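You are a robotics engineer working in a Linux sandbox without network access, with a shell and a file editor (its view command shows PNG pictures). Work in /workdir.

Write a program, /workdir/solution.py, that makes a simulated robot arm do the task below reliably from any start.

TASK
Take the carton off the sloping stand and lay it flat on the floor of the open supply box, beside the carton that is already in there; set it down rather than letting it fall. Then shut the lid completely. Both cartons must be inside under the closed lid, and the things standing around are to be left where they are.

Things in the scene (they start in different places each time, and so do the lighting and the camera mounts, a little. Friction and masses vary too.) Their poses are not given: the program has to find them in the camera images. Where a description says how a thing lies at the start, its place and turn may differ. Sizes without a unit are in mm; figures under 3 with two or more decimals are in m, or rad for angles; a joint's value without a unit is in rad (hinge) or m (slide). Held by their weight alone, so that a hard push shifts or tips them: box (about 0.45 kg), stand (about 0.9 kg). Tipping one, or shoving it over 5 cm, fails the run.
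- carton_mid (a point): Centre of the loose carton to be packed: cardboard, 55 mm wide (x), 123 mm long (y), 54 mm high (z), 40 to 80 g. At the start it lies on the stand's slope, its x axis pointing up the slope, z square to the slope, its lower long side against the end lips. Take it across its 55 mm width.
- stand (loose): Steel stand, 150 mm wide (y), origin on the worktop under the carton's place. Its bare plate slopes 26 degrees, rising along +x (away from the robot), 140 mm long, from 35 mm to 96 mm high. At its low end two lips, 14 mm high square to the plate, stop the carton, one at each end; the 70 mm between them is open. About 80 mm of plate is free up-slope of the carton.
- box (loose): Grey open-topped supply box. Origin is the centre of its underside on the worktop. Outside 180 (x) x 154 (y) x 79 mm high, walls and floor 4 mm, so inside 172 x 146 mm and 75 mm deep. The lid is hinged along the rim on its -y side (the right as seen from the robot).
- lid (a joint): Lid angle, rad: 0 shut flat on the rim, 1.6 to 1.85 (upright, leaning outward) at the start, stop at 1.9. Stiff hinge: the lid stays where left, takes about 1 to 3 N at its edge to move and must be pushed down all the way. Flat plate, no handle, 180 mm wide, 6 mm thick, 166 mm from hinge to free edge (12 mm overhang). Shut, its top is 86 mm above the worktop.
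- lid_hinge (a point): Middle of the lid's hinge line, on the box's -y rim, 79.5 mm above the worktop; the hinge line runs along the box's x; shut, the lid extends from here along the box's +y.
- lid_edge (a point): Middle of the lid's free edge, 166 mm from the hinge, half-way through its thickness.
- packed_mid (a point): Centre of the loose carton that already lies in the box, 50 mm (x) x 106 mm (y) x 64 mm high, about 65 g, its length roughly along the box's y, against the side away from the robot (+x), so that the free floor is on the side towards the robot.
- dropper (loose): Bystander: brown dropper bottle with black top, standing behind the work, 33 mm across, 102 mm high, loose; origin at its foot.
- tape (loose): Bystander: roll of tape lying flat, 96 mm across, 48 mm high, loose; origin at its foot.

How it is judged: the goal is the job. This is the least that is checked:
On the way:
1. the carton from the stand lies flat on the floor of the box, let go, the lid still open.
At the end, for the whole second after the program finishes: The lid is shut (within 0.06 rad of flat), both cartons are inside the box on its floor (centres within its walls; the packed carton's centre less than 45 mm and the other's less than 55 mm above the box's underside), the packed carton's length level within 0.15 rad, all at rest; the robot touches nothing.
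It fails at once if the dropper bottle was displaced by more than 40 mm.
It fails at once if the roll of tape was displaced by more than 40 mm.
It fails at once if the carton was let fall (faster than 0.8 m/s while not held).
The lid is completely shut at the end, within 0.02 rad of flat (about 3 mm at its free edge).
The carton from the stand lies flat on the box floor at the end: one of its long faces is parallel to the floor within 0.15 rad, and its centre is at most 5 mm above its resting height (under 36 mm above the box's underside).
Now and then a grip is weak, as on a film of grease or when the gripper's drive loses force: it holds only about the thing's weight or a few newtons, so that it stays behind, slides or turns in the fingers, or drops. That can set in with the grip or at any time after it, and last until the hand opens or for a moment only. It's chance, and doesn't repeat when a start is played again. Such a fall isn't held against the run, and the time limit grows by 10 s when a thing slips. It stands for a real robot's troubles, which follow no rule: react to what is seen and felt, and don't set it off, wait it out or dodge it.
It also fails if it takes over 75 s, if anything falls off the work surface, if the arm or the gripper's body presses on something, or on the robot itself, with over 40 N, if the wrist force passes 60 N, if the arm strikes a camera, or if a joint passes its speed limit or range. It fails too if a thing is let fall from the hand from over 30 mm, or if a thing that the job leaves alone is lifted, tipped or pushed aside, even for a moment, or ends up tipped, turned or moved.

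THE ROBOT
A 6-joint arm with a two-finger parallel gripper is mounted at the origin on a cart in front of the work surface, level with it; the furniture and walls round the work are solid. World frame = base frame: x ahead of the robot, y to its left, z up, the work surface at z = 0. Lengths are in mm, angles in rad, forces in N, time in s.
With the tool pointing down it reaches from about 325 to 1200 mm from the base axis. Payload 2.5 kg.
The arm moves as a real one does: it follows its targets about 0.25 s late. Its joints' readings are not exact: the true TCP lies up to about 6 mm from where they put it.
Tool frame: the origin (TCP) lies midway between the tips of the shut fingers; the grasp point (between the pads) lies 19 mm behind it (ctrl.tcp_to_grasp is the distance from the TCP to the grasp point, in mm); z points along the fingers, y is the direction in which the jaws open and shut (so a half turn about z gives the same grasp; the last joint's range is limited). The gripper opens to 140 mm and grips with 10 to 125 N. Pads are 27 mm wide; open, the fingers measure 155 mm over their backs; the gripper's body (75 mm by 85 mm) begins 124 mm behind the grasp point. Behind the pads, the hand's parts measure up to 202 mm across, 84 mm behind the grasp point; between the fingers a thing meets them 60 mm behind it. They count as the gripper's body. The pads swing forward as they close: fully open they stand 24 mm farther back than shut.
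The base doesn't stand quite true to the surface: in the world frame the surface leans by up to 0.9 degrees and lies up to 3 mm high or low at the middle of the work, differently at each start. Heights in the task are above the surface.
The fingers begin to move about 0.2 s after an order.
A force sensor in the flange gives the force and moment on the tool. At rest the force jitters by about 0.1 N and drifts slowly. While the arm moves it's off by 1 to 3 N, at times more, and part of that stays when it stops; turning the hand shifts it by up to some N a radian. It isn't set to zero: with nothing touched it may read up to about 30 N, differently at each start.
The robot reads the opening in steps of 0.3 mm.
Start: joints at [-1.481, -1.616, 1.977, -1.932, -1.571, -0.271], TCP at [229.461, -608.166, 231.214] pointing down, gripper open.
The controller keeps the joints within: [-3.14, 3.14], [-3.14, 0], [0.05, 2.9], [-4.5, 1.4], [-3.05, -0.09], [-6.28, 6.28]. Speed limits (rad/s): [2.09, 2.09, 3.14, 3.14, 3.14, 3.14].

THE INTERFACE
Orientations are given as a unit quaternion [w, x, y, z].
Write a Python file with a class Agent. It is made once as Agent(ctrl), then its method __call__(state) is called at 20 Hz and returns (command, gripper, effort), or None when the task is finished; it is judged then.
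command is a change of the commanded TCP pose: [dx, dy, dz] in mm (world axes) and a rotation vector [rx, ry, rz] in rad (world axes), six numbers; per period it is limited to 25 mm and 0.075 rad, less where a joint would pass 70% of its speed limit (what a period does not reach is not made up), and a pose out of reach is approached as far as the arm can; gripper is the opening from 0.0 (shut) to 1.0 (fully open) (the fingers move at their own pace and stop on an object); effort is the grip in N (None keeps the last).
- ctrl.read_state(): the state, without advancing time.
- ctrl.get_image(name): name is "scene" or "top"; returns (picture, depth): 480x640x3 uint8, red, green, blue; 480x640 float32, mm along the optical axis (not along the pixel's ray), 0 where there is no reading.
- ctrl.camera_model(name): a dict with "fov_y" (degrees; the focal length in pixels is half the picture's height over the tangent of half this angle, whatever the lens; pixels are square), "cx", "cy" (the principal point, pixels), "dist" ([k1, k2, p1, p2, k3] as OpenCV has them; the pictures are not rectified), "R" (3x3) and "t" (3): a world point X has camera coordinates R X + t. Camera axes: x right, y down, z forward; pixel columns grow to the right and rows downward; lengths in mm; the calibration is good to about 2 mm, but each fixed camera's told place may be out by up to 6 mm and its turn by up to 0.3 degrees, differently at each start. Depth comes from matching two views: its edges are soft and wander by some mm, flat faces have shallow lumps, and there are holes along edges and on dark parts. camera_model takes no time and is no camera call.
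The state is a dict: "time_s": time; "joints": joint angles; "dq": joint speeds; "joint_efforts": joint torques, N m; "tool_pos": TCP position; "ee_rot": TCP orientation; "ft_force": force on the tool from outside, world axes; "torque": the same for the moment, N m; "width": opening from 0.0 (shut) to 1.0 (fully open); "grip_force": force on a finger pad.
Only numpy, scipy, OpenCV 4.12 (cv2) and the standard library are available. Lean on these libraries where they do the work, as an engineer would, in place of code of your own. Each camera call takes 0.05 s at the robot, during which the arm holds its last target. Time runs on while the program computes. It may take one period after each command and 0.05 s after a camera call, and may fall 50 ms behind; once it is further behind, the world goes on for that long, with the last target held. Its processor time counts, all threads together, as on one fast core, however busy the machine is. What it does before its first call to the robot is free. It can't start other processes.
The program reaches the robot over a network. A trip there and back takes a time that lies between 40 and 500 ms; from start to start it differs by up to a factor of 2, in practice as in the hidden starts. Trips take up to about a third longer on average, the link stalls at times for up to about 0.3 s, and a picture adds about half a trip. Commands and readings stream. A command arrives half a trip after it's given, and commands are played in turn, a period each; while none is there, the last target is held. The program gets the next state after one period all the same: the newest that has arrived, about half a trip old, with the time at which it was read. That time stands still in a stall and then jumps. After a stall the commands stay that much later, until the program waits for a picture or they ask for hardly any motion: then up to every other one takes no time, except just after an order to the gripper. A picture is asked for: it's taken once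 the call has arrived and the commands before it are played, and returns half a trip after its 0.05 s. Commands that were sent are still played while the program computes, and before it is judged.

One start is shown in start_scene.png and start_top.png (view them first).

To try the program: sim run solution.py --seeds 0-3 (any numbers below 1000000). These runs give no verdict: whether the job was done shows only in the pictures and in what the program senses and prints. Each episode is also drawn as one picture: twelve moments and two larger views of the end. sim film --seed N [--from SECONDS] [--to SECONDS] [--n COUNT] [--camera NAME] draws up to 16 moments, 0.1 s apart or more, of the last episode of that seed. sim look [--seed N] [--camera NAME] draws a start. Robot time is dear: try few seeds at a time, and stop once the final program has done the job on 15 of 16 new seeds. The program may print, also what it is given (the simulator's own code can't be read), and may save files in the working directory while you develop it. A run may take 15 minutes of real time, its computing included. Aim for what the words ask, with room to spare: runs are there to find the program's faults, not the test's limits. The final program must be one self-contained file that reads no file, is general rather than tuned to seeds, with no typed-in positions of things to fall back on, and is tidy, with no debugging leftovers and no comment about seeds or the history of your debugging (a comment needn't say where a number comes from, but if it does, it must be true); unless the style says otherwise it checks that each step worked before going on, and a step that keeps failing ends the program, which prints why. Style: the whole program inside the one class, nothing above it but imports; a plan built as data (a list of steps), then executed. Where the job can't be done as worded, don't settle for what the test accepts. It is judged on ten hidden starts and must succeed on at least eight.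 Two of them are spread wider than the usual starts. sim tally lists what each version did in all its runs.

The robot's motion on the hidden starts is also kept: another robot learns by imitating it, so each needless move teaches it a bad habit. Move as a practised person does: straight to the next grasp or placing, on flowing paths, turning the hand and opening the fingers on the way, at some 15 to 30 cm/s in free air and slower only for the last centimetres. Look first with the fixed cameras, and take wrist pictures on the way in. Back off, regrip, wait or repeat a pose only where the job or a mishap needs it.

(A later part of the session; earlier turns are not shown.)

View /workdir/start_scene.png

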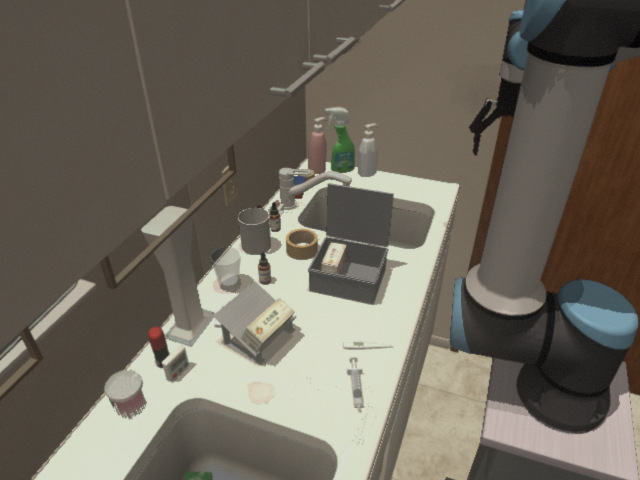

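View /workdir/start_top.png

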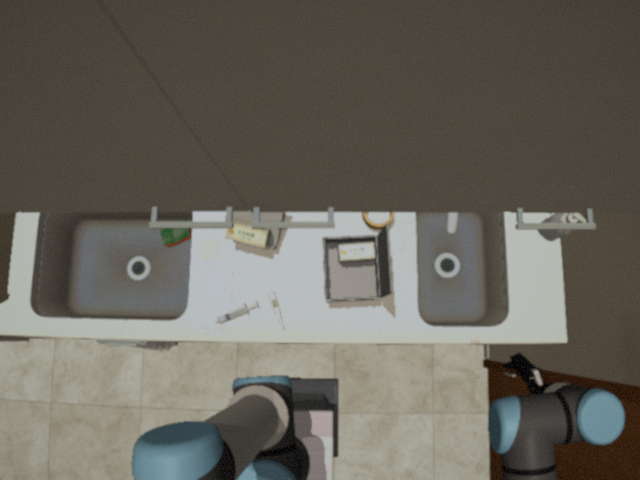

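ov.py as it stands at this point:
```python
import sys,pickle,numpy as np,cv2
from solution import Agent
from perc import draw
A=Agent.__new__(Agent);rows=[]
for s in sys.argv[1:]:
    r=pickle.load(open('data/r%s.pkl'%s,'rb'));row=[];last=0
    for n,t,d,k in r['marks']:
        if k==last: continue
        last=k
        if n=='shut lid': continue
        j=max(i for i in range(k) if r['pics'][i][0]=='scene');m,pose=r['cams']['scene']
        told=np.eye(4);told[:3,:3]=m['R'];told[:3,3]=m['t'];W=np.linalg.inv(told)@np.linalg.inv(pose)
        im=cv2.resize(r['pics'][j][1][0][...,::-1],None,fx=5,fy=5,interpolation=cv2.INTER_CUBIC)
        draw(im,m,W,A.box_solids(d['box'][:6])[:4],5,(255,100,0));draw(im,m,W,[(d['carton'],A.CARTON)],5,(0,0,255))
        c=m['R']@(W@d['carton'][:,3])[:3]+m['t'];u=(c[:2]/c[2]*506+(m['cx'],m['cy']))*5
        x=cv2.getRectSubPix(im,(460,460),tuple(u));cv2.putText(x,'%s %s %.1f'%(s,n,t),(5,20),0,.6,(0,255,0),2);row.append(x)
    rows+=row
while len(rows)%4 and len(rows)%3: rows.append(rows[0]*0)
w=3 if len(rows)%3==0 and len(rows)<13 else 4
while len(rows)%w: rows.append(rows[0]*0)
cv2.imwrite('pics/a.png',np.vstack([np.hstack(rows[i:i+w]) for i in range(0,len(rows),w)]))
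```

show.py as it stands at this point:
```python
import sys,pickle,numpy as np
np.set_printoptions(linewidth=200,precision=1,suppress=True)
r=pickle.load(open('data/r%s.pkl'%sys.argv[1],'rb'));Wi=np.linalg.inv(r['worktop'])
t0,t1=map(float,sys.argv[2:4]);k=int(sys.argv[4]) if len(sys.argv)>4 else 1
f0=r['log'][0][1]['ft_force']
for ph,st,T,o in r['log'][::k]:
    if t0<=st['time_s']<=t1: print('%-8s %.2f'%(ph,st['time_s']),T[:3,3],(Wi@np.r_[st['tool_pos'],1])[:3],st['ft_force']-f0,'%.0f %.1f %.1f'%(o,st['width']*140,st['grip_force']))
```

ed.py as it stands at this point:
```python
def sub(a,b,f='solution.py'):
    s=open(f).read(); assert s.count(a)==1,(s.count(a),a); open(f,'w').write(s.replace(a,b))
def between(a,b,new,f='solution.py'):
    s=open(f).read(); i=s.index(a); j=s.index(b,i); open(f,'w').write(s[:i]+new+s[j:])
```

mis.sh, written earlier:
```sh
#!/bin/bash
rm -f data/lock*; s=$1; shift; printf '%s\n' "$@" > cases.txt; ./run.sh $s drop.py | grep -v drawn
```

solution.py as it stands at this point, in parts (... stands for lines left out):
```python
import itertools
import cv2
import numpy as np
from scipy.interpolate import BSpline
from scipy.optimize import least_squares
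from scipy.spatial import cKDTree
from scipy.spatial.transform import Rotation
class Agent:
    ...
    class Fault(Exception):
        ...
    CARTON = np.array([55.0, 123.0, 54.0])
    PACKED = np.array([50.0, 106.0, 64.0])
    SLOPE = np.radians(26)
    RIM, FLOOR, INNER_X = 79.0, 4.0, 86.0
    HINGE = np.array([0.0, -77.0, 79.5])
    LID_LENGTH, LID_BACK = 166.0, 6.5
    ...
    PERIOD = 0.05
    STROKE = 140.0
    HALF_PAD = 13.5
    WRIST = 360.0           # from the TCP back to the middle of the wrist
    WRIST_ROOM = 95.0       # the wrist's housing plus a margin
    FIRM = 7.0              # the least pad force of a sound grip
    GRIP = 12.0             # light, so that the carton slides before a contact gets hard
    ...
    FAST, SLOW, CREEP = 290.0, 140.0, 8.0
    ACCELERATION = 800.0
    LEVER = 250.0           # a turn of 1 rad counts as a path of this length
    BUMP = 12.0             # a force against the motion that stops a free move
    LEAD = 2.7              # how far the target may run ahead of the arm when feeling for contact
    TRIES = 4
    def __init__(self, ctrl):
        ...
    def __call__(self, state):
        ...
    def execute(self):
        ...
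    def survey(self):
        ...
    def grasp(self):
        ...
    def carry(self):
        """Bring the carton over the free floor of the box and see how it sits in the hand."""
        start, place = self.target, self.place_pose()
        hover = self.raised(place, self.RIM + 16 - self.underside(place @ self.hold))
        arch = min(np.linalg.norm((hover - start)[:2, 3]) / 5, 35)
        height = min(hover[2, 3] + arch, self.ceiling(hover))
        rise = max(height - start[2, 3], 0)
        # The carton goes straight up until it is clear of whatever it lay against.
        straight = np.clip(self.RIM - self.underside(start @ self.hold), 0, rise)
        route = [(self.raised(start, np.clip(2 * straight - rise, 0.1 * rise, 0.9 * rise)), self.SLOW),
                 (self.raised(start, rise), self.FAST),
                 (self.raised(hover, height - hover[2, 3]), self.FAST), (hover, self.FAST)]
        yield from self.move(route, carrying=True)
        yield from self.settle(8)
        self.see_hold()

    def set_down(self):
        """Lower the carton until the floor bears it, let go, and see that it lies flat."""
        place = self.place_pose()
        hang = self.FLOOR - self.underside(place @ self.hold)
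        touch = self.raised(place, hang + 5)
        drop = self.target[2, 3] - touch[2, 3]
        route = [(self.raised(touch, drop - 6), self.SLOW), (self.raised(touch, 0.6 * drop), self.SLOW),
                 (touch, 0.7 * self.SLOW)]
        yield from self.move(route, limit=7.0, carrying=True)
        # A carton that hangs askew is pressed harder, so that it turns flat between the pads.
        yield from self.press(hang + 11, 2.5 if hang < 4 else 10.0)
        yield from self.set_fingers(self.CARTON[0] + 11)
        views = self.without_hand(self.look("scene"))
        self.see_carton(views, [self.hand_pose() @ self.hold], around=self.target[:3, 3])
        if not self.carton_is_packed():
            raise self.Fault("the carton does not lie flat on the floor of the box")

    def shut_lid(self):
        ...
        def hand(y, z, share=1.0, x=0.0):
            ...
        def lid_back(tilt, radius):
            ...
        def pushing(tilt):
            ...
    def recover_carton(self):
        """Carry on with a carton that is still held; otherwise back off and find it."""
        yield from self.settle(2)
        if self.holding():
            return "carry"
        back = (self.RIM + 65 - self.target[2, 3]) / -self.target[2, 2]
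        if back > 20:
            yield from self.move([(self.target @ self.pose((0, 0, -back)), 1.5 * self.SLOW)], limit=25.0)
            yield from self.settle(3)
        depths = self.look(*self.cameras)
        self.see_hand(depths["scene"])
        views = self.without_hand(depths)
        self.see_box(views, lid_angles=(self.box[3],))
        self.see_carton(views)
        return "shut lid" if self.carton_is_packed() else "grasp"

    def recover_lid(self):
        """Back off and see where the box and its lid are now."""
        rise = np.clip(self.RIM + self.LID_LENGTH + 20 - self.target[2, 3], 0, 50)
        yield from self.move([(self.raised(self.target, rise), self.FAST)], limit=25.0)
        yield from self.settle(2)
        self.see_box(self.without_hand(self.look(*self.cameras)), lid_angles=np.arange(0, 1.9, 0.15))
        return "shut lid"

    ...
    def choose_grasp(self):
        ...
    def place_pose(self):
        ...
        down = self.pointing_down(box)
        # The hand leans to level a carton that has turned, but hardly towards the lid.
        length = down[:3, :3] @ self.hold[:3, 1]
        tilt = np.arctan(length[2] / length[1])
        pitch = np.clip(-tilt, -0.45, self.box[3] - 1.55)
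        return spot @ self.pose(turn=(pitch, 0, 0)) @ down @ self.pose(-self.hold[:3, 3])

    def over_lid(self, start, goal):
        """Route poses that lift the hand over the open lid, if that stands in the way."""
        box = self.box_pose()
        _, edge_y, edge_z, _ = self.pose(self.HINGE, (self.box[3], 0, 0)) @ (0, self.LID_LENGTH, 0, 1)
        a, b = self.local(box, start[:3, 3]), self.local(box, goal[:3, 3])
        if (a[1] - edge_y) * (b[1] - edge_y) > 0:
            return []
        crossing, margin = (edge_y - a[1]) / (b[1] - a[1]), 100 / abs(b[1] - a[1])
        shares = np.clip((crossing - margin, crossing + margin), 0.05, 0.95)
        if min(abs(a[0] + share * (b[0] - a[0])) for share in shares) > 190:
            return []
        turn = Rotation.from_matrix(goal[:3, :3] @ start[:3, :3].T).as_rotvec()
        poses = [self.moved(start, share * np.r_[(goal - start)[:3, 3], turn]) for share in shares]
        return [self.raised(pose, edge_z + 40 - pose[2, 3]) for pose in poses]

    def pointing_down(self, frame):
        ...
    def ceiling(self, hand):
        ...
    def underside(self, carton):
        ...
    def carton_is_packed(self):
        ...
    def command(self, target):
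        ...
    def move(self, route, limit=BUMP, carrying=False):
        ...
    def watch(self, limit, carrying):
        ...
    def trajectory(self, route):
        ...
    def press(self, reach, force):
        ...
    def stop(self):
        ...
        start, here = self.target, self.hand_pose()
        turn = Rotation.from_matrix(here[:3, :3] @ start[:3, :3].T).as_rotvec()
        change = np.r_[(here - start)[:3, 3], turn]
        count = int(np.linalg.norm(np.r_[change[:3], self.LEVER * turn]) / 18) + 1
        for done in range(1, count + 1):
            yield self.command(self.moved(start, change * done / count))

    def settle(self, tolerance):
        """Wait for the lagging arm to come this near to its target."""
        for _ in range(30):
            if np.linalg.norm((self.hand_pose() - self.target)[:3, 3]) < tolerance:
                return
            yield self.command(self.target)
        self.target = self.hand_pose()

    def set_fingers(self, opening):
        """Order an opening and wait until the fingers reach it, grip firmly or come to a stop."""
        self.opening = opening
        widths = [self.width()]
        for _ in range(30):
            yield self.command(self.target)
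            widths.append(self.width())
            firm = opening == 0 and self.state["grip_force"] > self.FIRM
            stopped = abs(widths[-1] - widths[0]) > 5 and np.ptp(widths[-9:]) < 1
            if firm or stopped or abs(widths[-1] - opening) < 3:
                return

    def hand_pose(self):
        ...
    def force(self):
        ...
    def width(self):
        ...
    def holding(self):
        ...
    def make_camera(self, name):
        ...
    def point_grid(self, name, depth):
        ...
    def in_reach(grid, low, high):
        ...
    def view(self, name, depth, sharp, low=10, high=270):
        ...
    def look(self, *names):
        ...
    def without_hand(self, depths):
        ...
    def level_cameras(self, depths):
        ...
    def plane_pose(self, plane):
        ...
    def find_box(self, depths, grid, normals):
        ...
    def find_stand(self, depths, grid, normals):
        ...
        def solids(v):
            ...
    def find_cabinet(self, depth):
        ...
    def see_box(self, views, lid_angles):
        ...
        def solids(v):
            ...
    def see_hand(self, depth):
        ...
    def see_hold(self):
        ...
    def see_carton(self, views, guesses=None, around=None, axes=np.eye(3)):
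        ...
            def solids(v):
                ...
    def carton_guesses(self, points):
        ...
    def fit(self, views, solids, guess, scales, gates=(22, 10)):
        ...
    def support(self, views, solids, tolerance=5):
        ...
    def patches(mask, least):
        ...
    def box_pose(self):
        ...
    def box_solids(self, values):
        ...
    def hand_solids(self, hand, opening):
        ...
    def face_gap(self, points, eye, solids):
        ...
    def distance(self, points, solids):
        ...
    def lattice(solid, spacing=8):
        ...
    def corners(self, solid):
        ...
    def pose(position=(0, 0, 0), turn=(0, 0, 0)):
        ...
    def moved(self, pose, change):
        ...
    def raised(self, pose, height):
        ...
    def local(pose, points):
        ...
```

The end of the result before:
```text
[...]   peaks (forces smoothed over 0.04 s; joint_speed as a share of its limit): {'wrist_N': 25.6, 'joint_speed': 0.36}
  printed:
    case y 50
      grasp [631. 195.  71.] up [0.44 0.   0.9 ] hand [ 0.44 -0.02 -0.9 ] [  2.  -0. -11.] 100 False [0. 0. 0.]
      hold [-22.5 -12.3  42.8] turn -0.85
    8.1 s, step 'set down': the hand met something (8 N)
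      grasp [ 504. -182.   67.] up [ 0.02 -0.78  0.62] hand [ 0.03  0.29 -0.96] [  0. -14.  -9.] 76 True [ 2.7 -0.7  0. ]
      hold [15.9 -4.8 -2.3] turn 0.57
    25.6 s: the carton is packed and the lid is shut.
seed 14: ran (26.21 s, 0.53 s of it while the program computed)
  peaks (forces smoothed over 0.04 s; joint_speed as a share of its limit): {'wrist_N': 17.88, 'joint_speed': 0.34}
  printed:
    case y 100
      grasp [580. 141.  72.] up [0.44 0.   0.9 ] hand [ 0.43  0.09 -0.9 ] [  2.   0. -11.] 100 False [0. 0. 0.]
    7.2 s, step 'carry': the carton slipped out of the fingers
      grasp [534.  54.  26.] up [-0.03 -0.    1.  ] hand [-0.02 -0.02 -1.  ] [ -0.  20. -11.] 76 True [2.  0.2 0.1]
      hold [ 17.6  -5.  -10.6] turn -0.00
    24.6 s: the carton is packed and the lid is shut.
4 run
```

```bash
cd /workdir; python3 ov.py 11 12 13 14; python3 chk.py 11 12 13 14; python3 show.py 13 7.2 9.6; ls -t pics | head -5
```

View /workdir/pics/a.png

```text
11 {'cab': 54, 'lid_sur': 174, 'lid_gra': 48, 'lid_car': 79, 'rim': 2, 'lid_rem': 144, 'lid_set': 56, 'lid_over': 29} peak {'survey': 1, 'grasp': 3, 'carry': 25, 'remedy': 3, 'set down': 4, 'shut lid': 25}
   box [ 476.  -297.2] moved [0. 0.] 0.000 lid 1.81 -> -0.006 hold [ 1.2  0.5 -9.2] lidz -7.9 [('survey', 0.5), ('grasp', 5.2), ('carry', 7.5), ('remedy', 8.7), ('grasp', 11.2), ('carry', 13.2), ('set down', 15.6), ('shut lid', 22.8)]
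   placed [-27.5   1.9  32.7] tilt -0.00 -0.04 floor tcp 26.4 pred 21.8
12 {'cab': 49, 'lid_sur': 282, 'lid_gra': 52, 'lid_car': 68, 'rim': 22, 'lid_rem': 293, 'lid_set': 50, 'lid_over': 24} peak {'survey': 3, 'grasp': 5, 'carry': 15, 'remedy': 5, 'set down': 12, 'shut lid': 23}
   box [ 560.6 -225. ] moved [0. 0.] 0.000 lid 1.72 -> -0.003 hold [ 1.7 -4.7 -5.7] lidz -5.8 [('survey', 0.5), ('grasp', 5.0), ('carry', 5.9), ('remedy', 6.9), ('grasp', 9.5), ('carry', 11.9), ('set down', 14.5), ('shut lid', 21.1)]
   placed [-29.1   0.3  31.2] tilt 0.06 -0.03 floor tcp 28.1 pred 25.3
13 {'cab': 46, 'lid_sur': 283, 'lid_gra': 41, 'lid_car': 41, 'rim': -14, 'lid_set': 63, 'lid_rem': 58, 'lid_over': 25} peak {'survey': 1, 'grasp': 4, 'carry': 13, 'set down': 26, 'remedy': 25, 'shut lid': 20}
   box [ 523.7 -214.8] moved [0. 0.] 0.000 lid 1.71 -> -0.007 hold [15.9 -4.8 -2.3] lidz -5.1 [('survey', 0.4), ('grasp', 5.2), ('carry', 8.0), ('set down', 8.1), ('remedy', 9.2), ('grasp', 12.1), ('carry', 13.9), ('set down', 18.5), ('shut lid', 25.6)]
   placed [-14.   23.   70.6] tilt 0.00 0.85 floor tcp 113.4 pred 73.8
   placed [-34.7   6.8  30.7] tilt 0.07 -0.04 floor tcp 18.9 pred 28.7
14 {'cab': 47, 'lid_sur': 332, 'lid_gra': 86, 'lid_car': 85, 'rim': 23, 'lid_rem': 77, 'lid_set': 65, 'lid_over': 25} peak {'survey': 1, 'grasp': 3, 'carry': 19, 'remedy': 2, 'set down': 11, 'shut lid': 19}
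   box [ 597.6 -179. ] moved [0. 0.] 0.000 lid 1.73 -> -0.001 hold [ 17.6  -5.  -10.6] lidz -5.4 [('survey', 0.5), ('grasp', 5.2), ('carry', 7.2), ('remedy', 8.3), ('grasp', 12.5), ('carry', 14.9), ('set down', 17.8), ('shut lid', 24.6)]
   placed [-30.3  -1.   31.8] tilt 0.02 0.03 floor tcp 20.7 pred 20.4
carry    7.22 [ 502.1 -193.   127.3] [ 534.7 -105.4  142.1] [ 0.3  2.4 -0.3] 0 55.3 12.0
carry    7.28 [ 499.7 -200.   123.3] [ 530.2 -118.2  141. ] [ 0.5  1.9 -0.8] 0 55.3 12.0
carry    7.33 [ 498.1 -204.7  118.9] [ 525.7 -130.9  139.6] [ 0.6  0.9 -0.6] 0 55.3 12.0
carry    7.38 [ 497.3 -206.9  114.8] [ 521.3 -143.4  137.8] [ 0.9 -0.2  1.3] 0 59.0 0.0
carry    7.42 [ 497.1 -207.5  112. ] [ 517.1 -155.4  135.7] [0.8 0.7 1.2] 0 61.1 0.0
carry    7.47 [ 497.  -207.6  111. ] [ 513.2 -166.4  133.1] [0.8 0.4 1.9] 0 61.1 0.0
carry    7.53 [ 497.  -207.6  111. ] [ 509.6 -176.2  130.2] [ 0.6 -1.   2.4] 0 61.1 0.2
carry    7.57 [ 497.  -207.6  111. ] [ 507.1 -183.1  127.5] [-0.3  1.9  8.4] 0 58.8 4.7
carry    7.62 [ 497.  -207.6  111. ] [ 505.2 -191.4  124.7] [ 0.4 -0.2  0.9] 0 44.9 0.0
carry    7.67 [ 497.  -207.6  111. ] [ 502.4 -195.9  120.8] [ 1.2  0.9 -0. ] 0 32.5 0.0
carry    7.72 [ 497.  -207.6  111. ] [ 500.6 -199.2  117.9] [1.4 1.4 0.1] 0 19.9 0.0
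carry    7.78 [ 497.  -207.6  111. ] [ 499.5 -201.7  115.9] [-0.9  1.3  8.7] 0 7.8 10.9
set down 7.82 [ 498.4 -207.4  113.4] [ 499.1 -203.6  115.1] [-3.4  3.2 18. ] 0 6.3 11.8
remedy   8.14 [ 498.4 -207.4  114.4] [ 498.  -208.2  112.7] [-5.   2.1 23.2] 0 2.9 13.4
remedy   8.19 [ 498.4 -207.4  117.3] [ 498.  -208.3  112.7] [-5.2  2.4 24.2] 0 2.9 13.5
remedy   8.24 [ 498.4 -207.4  122. ] [ 498.  -208.4  112.7] [-5.3  2.  23.4] 0 2.9 13.4
remedy   8.28 [ 498.3 -207.4  128.7] [ 498.1 -208.4  112.8] [-4.4  2.3 20.3] 0 2.9 12.8
remedy   8.34 [ 498.3 -207.3  135.4] [ 498.2 -208.2  113.2] [-2.4  2.1 13.8] 0 2.9 11.4
remedy   8.39 [ 498.3 -207.3  140.2] [ 498.2 -208.   113.8] [0.2 1.7 5.1] 0 2.6 9.6
remedy   8.44 [ 498.3 -207.3  143. ] [ 498.  -207.6  115. ] [ 1.8  0.7 -0.2] 0 0.6 4.8
remedy   8.48 [ 498.3 -207.3  144. ] [ 498.  -207.5  116.7] [ 0.8  1.1 -1.2] 0 0.0 1.3
remedy   8.54 [ 498.3 -207.3  144. ] [ 498.  -207.4  120.6] [ 1.4  1.5 -0.5] 0 0.0 0.0
remedy   8.59 [ 498.3 -207.3  144. ] [ 498.1 -207.4  124.7] [ 0.9  1.4 -0.9] 0 0.0 0.0
remedy   8.64 [ 498.3 -207.3  144. ] [ 498.3 -207.4  128.9] [2.  1.5 0.6] 0 0.0 0.0
remedy   8.69 [ 498.3 -207.3  144. ] [ 498.4 -207.5  132.8] [1.1 1.5 0.2] 0 0.0 0.0
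remedy   8.74 [ 498.3 -207.3  144. ] [ 498.5 -207.5  135.9] [1.2 0.7 1.1] 0 0.0 0.0
remedy   8.79 [ 498.3 -207.3  144. ] [ 498.5 -207.5  138.3] [1.  1.6 0.6] 0 0.0 0.0
remedy   8.84 [ 498.3 -207.3  144. ] [ 498.4 -207.5  140. ] [0.9 1.5 0.5] 0 0.0 0.0
grasp    8.89 [ 498.3 -207.3  144. ] [ 498.4 -207.5  141.2] [0.  1.2 0.3] 76 0.0 0.0
grasp    9.39 [ 498.3 -207.3  144. ] [ 498.3 -207.3  143.9] [ 1.1  1.1 -0.5] 76 0.0 0.0
grasp    9.44 [ 498.3 -207.3  144. ] [ 498.3 -207.3  144. ] [ 1.2  1.4 -0.7] 76 0.0 0.0
grasp    9.49 [ 498.3 -207.3  144. ] [ 498.3 -207.3  144. ] [ 1.2  1.4 -0.6] 76 0.0 0.0
grasp    9.54 [ 498.3 -207.3  144. ] [ 498.3 -207.3  144. ] [ 1.   1.1 -0.7] 76 0.0 0.0
grasp    9.59 [ 498.3 -207.3  144. ] [ 498.3 -207.3  144. ] [ 1.2  1.3 -0.5] 76 0.0 0.0
a.png
film_34_14.png
film_34_13.png
film_34_12.png
film_34_11.png
```

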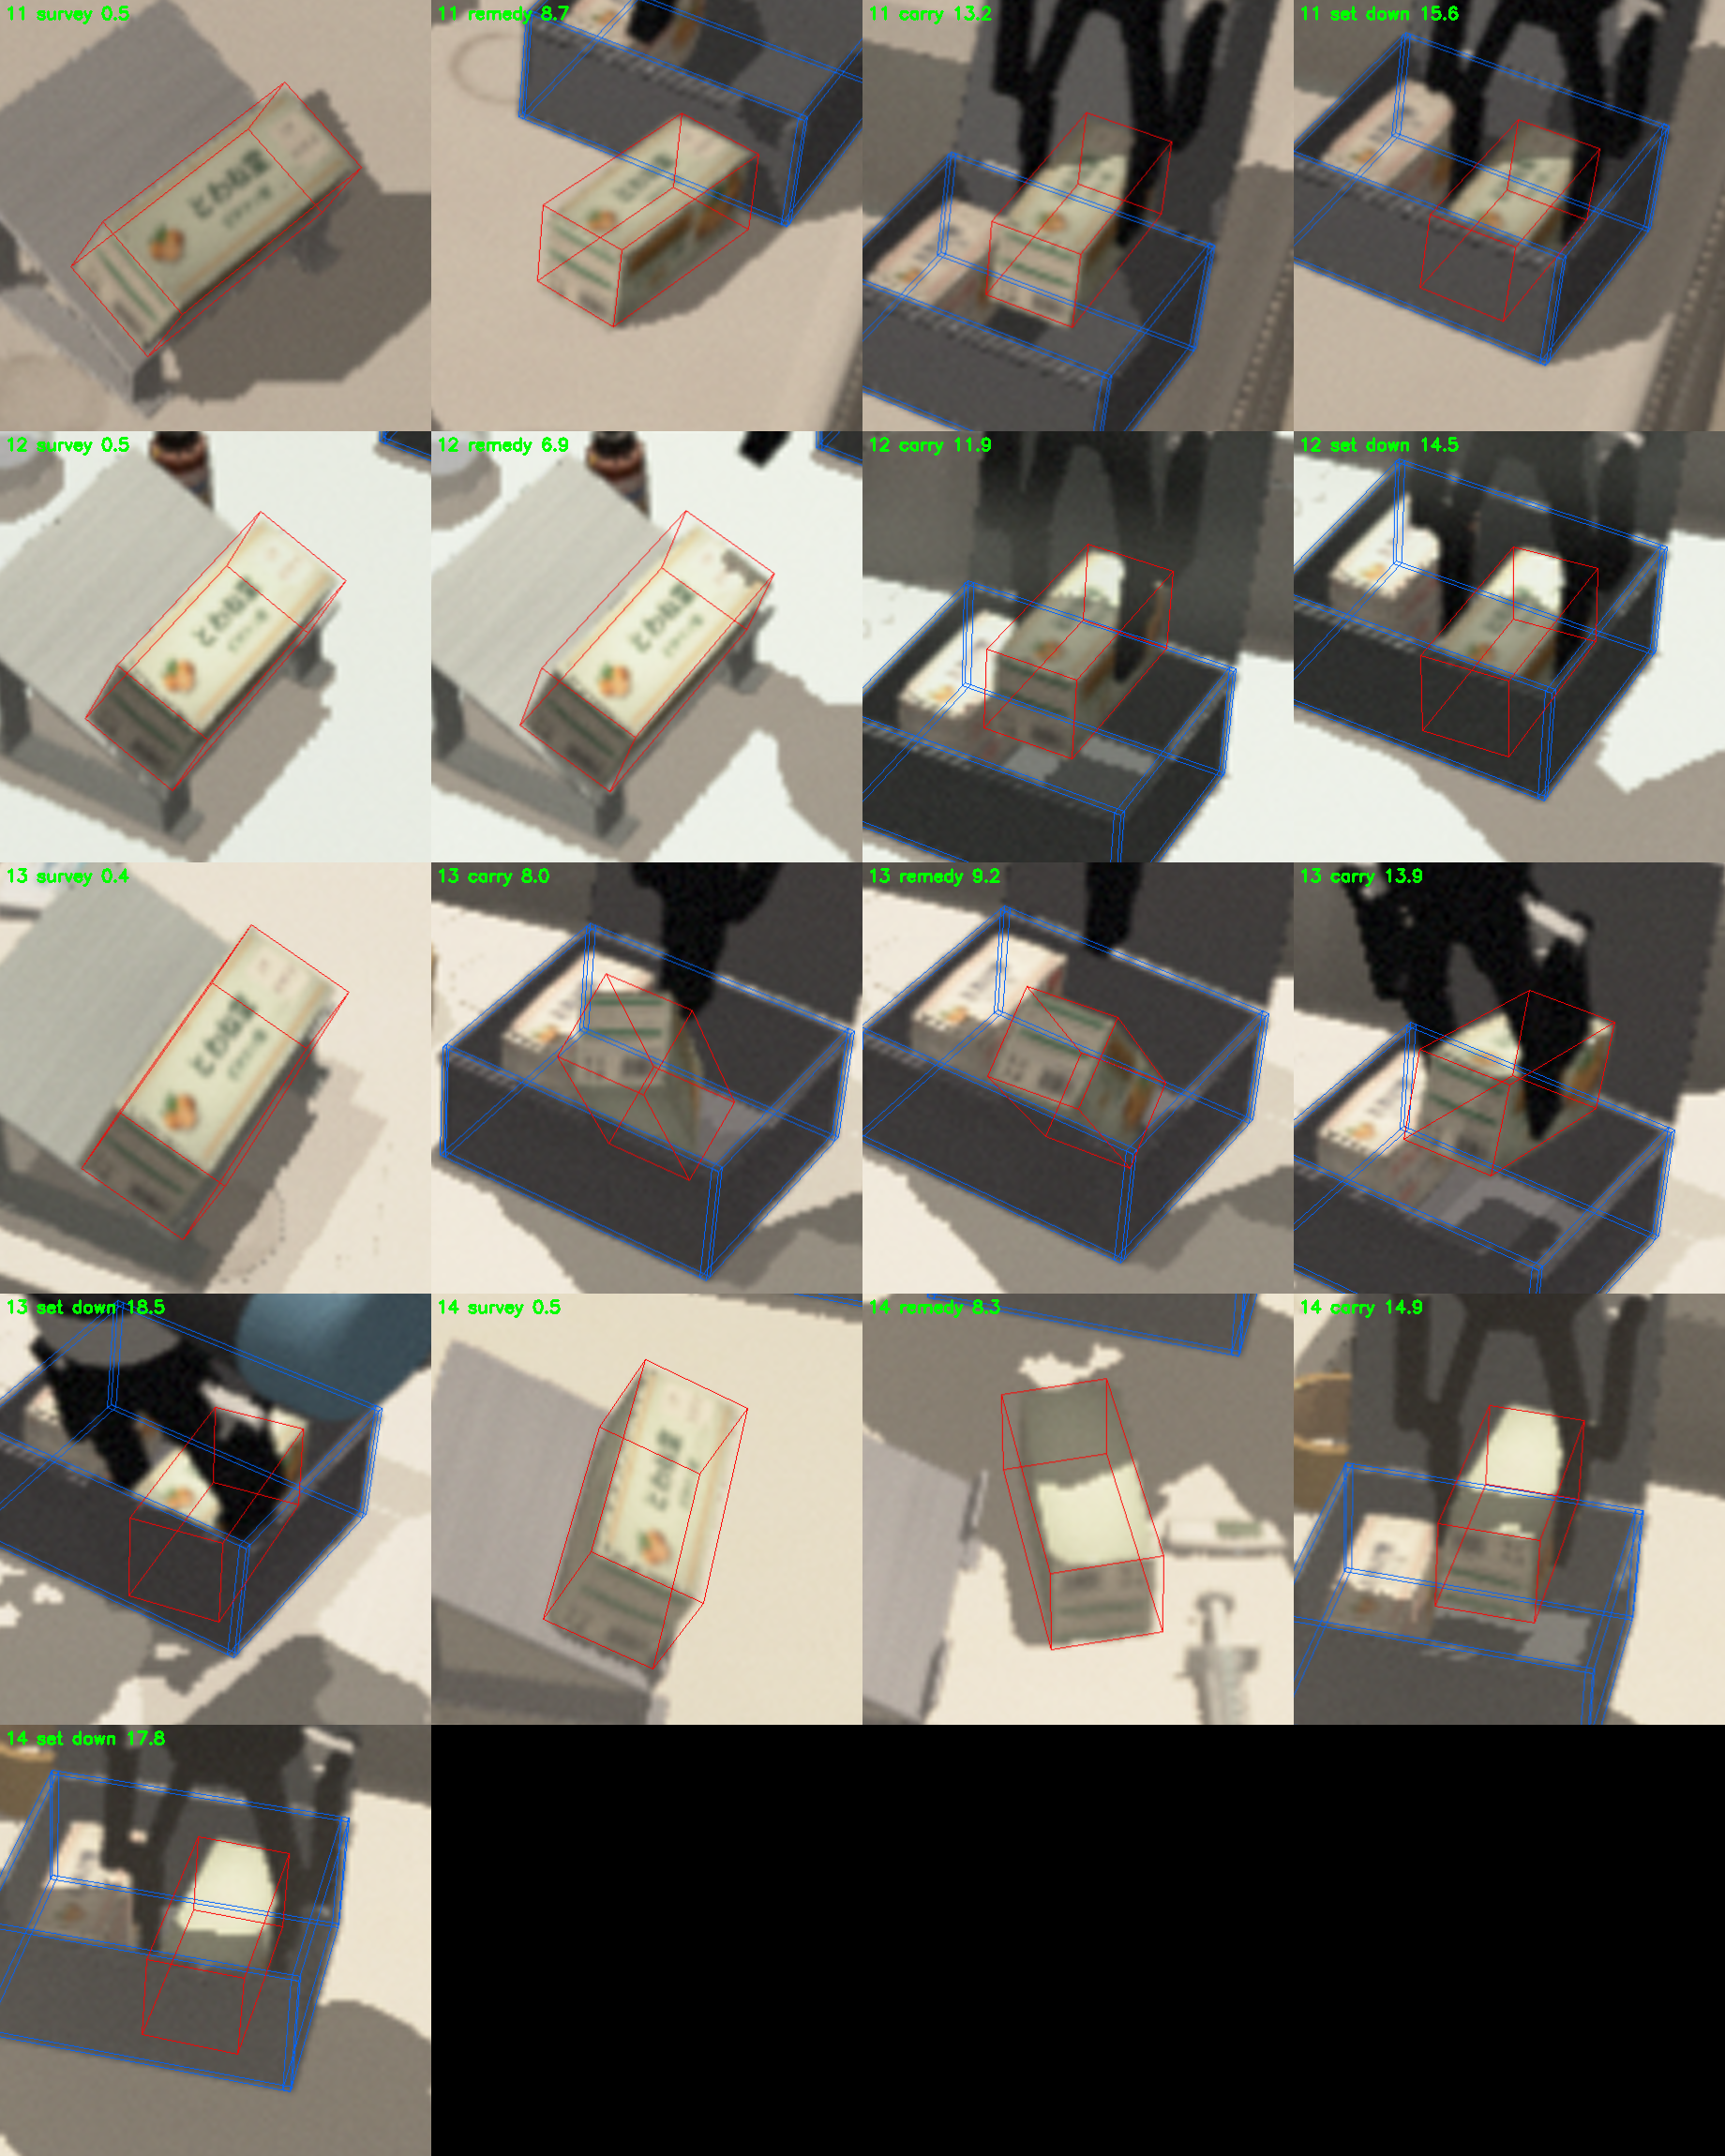

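```bash
cd /workdir; python3 - <<'E'
from ed import *
sub("""        start, place = self.target, self.place_pose()
        hover = self.raised(place, self.RIM + 16 - self.underside(place @ self.hold))
""","""        start, hover = self.target, self.hover_pose()
""")
sub("""        yield from self.settle(8)
        self.see_hold()""","""        yield from self.settle(8, carrying=True)
        self.see_hold()""")
between("        place = self.place_pose()\n        hang","        yield from self.move(route, limit=7.0",'''        place, hover = self.place_pose(), self.hover_pose()
        hang = self.FLOOR - self.underside(place @ self.hold)
        # The larger the correction of the aim, the higher above the rim it is finished.
        blend = np.clip(40 - 2 * np.linalg.norm((hover - self.target)[:2, 3]), 2, 40)
        route = [(self.raised(hover, -blend / 5), self.SLOW), (self.raised(hover, -blend), self.SLOW),
                 (self.raised(place, hang + 5), 0.7 * self.SLOW)]
''')
sub("    def over_lid(",'''    def hover_pose(self):
        """The placing pose, raised until the carton clears the rim."""
        place = self.place_pose()
        return self.raised(place, self.RIM + 16 - self.underside(place @ self.hold))

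    def over_lid(''')
between("    def settle(","    def set_fingers",'''    def settle(self, tolerance, carrying=False):
        """Wait for the lagging arm to come this near to its target."""
        for _ in range(30):
            if carrying:
                yield from self.watch(self.BUMP, carrying)
            if np.linalg.norm((self.hand_pose() - self.target)[:3, 3]) < tolerance:
                return
            yield self.command(self.target)
        self.target = self.hand_pose()

''')
sub("""        yield from self.settle(2)
        if self.holding():
            return "carry"
""","""        if self.holding():
            yield from self.settle(2)
            return "carry"
""")
sub("""        if back > 20:
            yield from self.move([(self.target @ self.pose((0, 0, -back)), 1.5 * self.SLOW)], limit=25.0)
            yield from self.settle(3)
""","""        if back > 10:
            yield from self.move([(self.target @ self.pose((0, 0, -back)), 1.5 * self.SLOW)], limit=np.inf)
        yield from self.settle(3)
""")
sub("self.FAST)], limit=25.0)","self.FAST)], limit=np.inf)")
E
./mis.sh 15-20 "y 15" "z 100" "z 70" "turn 0.4" "turn -0.45" "slide 22"; python3 chk.py 15 16 17 18 19 20
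```

```text
seed 15: ran (16.77 s, 0.33 s of it while the program computed)
  peaks (forces smoothed over 0.04 s; joint_speed as a share of its limit): {'wrist_N': 23.76, 'joint_speed': 0.35}
  printed:
    case y 15
      grasp [657. 205.  72.] up [0.44 0.   0.9 ] hand [ 0.44 -0.02 -0.9 ] [  2.  -0. -11.] 100 False [0. 0. 0.]
    8.2 s, step 'carry': the carton slipped out of the fingers
    15.3 s: the carton is packed and the lid is shut.
seed 16: stopped at 7.59 s: the force at the wrist passed 60 N (7.59 s, 0.23 s of it while the program computed)
  peaks (forces smoothed over 0.04 s; joint_speed as a share of its limit): {'wrist_N': 80.3, 'joint_speed': 0.32}
  printed:
    case z 70
      grasp [622. -10.  72.] up [0.44 0.   0.9 ] hand [ 0.43 -0.08 -0.9 ] [  2.   0. -11.] 100 False [0. 0. 0.]
      hold [  0.5  -2.2 -12.1] turn 0.00
seed 17: ran (18.95 s, 0.32 s of it while the program computed)
  peaks (forces smoothed over 0.04 s; joint_speed as a share of its limit): {'wrist_N': 26.48, 'joint_speed': 0.39}
  printed:
    case turn 0.4
      grasp [627. -50.  72.] up [0.44 0.   0.9 ] hand [ 0.44 -0.03 -0.9 ] [  2.  -0. -11.] 100 False [0. 0. 0.]
      hold [ 1.3 -5.4 -9.5] turn -0.37
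    17.4 s: the carton is packed and the lid is shut.
seed 18: stopped at 8.42 s: the force at the wrist passed 60 N (8.42 s, 0.27 s of it while the program computed)
  peaks (forces smoothed over 0.04 s; joint_speed as a share of its limit): {'wrist_N': 71.4, 'joint_speed': 0.37}
  printed:
    case z 100
      grasp [603.  82.  73.] up [0.44 0.   0.9 ] hand [ 0.43 -0.09 -0.9 ] [  2.  -0. -11.] 100 False [0. 0. 0.]
      hold [  2.5  -4.4 -12. ] turn -0.00
seed 19: ran (20.86 s, 0.23 s of it while the program computed)
  peaks (forces smoothed over 0.04 s; joint_speed as a share of its limit): {'wrist_N': 25.96, 'joint_speed': 0.35}
  printed:
    case turn -0.45
      grasp [632. 170.  72.] up [0.44 0.   0.9 ] hand [ 0.41 -0.16 -0.9 ] [  2.   0. -11.] 100 False [0. 0. 0.]
      hold [  2.2  -8.7 -13.8] turn 0.42
    19.4 s: the carton is packed and the lid is shut.
seed 20: ran (18.47 s, 0.23 s of it while the program computed)
  peaks (forces smoothed over 0.04 s; joint_speed as a share of its limit): {'wrist_N': 23.65, 'joint_speed': 0.48}
  printed:
    case slide 22
      grasp [517. 151.  73.] up [0.44 0.   0.9 ] hand [ 0.44  0.02 -0.9 ] [  2.  -0. -11.] 100 False [0. 0. 0.]
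      hold [ 0.3  2.1 10. ] turn -0.00
    17.0 s: the carton is packed and the lid is shut.
6 run
15 {'cab': 47, 'lid_sur': 172, 'lid_gra': 46, 'lid_car': 78, 'rim': 21, 'lid_rem': 71, 'lid_over': 27} peak {'survey': 1, 'grasp': 3, 'carry': 24, 'remedy': 1, 'shut lid': 26}
   box [ 464.1 -285.6] moved [0. 0.] 0.000 lid 1.82 -> -0.007 hold [ -0.   0. -11.] lidz -4.5 [('survey', 0.4), ('grasp', 5.3), ('carry', 8.2), ('remedy', 9.4), ('shut lid', 15.3)]
Traceback (most recent call last):
  File "/workdir/chk.py", line 11, in <module>
    r=pickle.load(open('data/r%s.pkl'%s,'rb'));Wi=np.linalg.inv(r['worktop']);box=r['marks'][0][2]['box'];sol=A.box_solids(box[:6])
                  ~~~~^^^^^^^^^^^^^^^^^^^^^^^
FileNotFoundError: [Errno 2] No such file or directory: 'data/r16.pkl'
```

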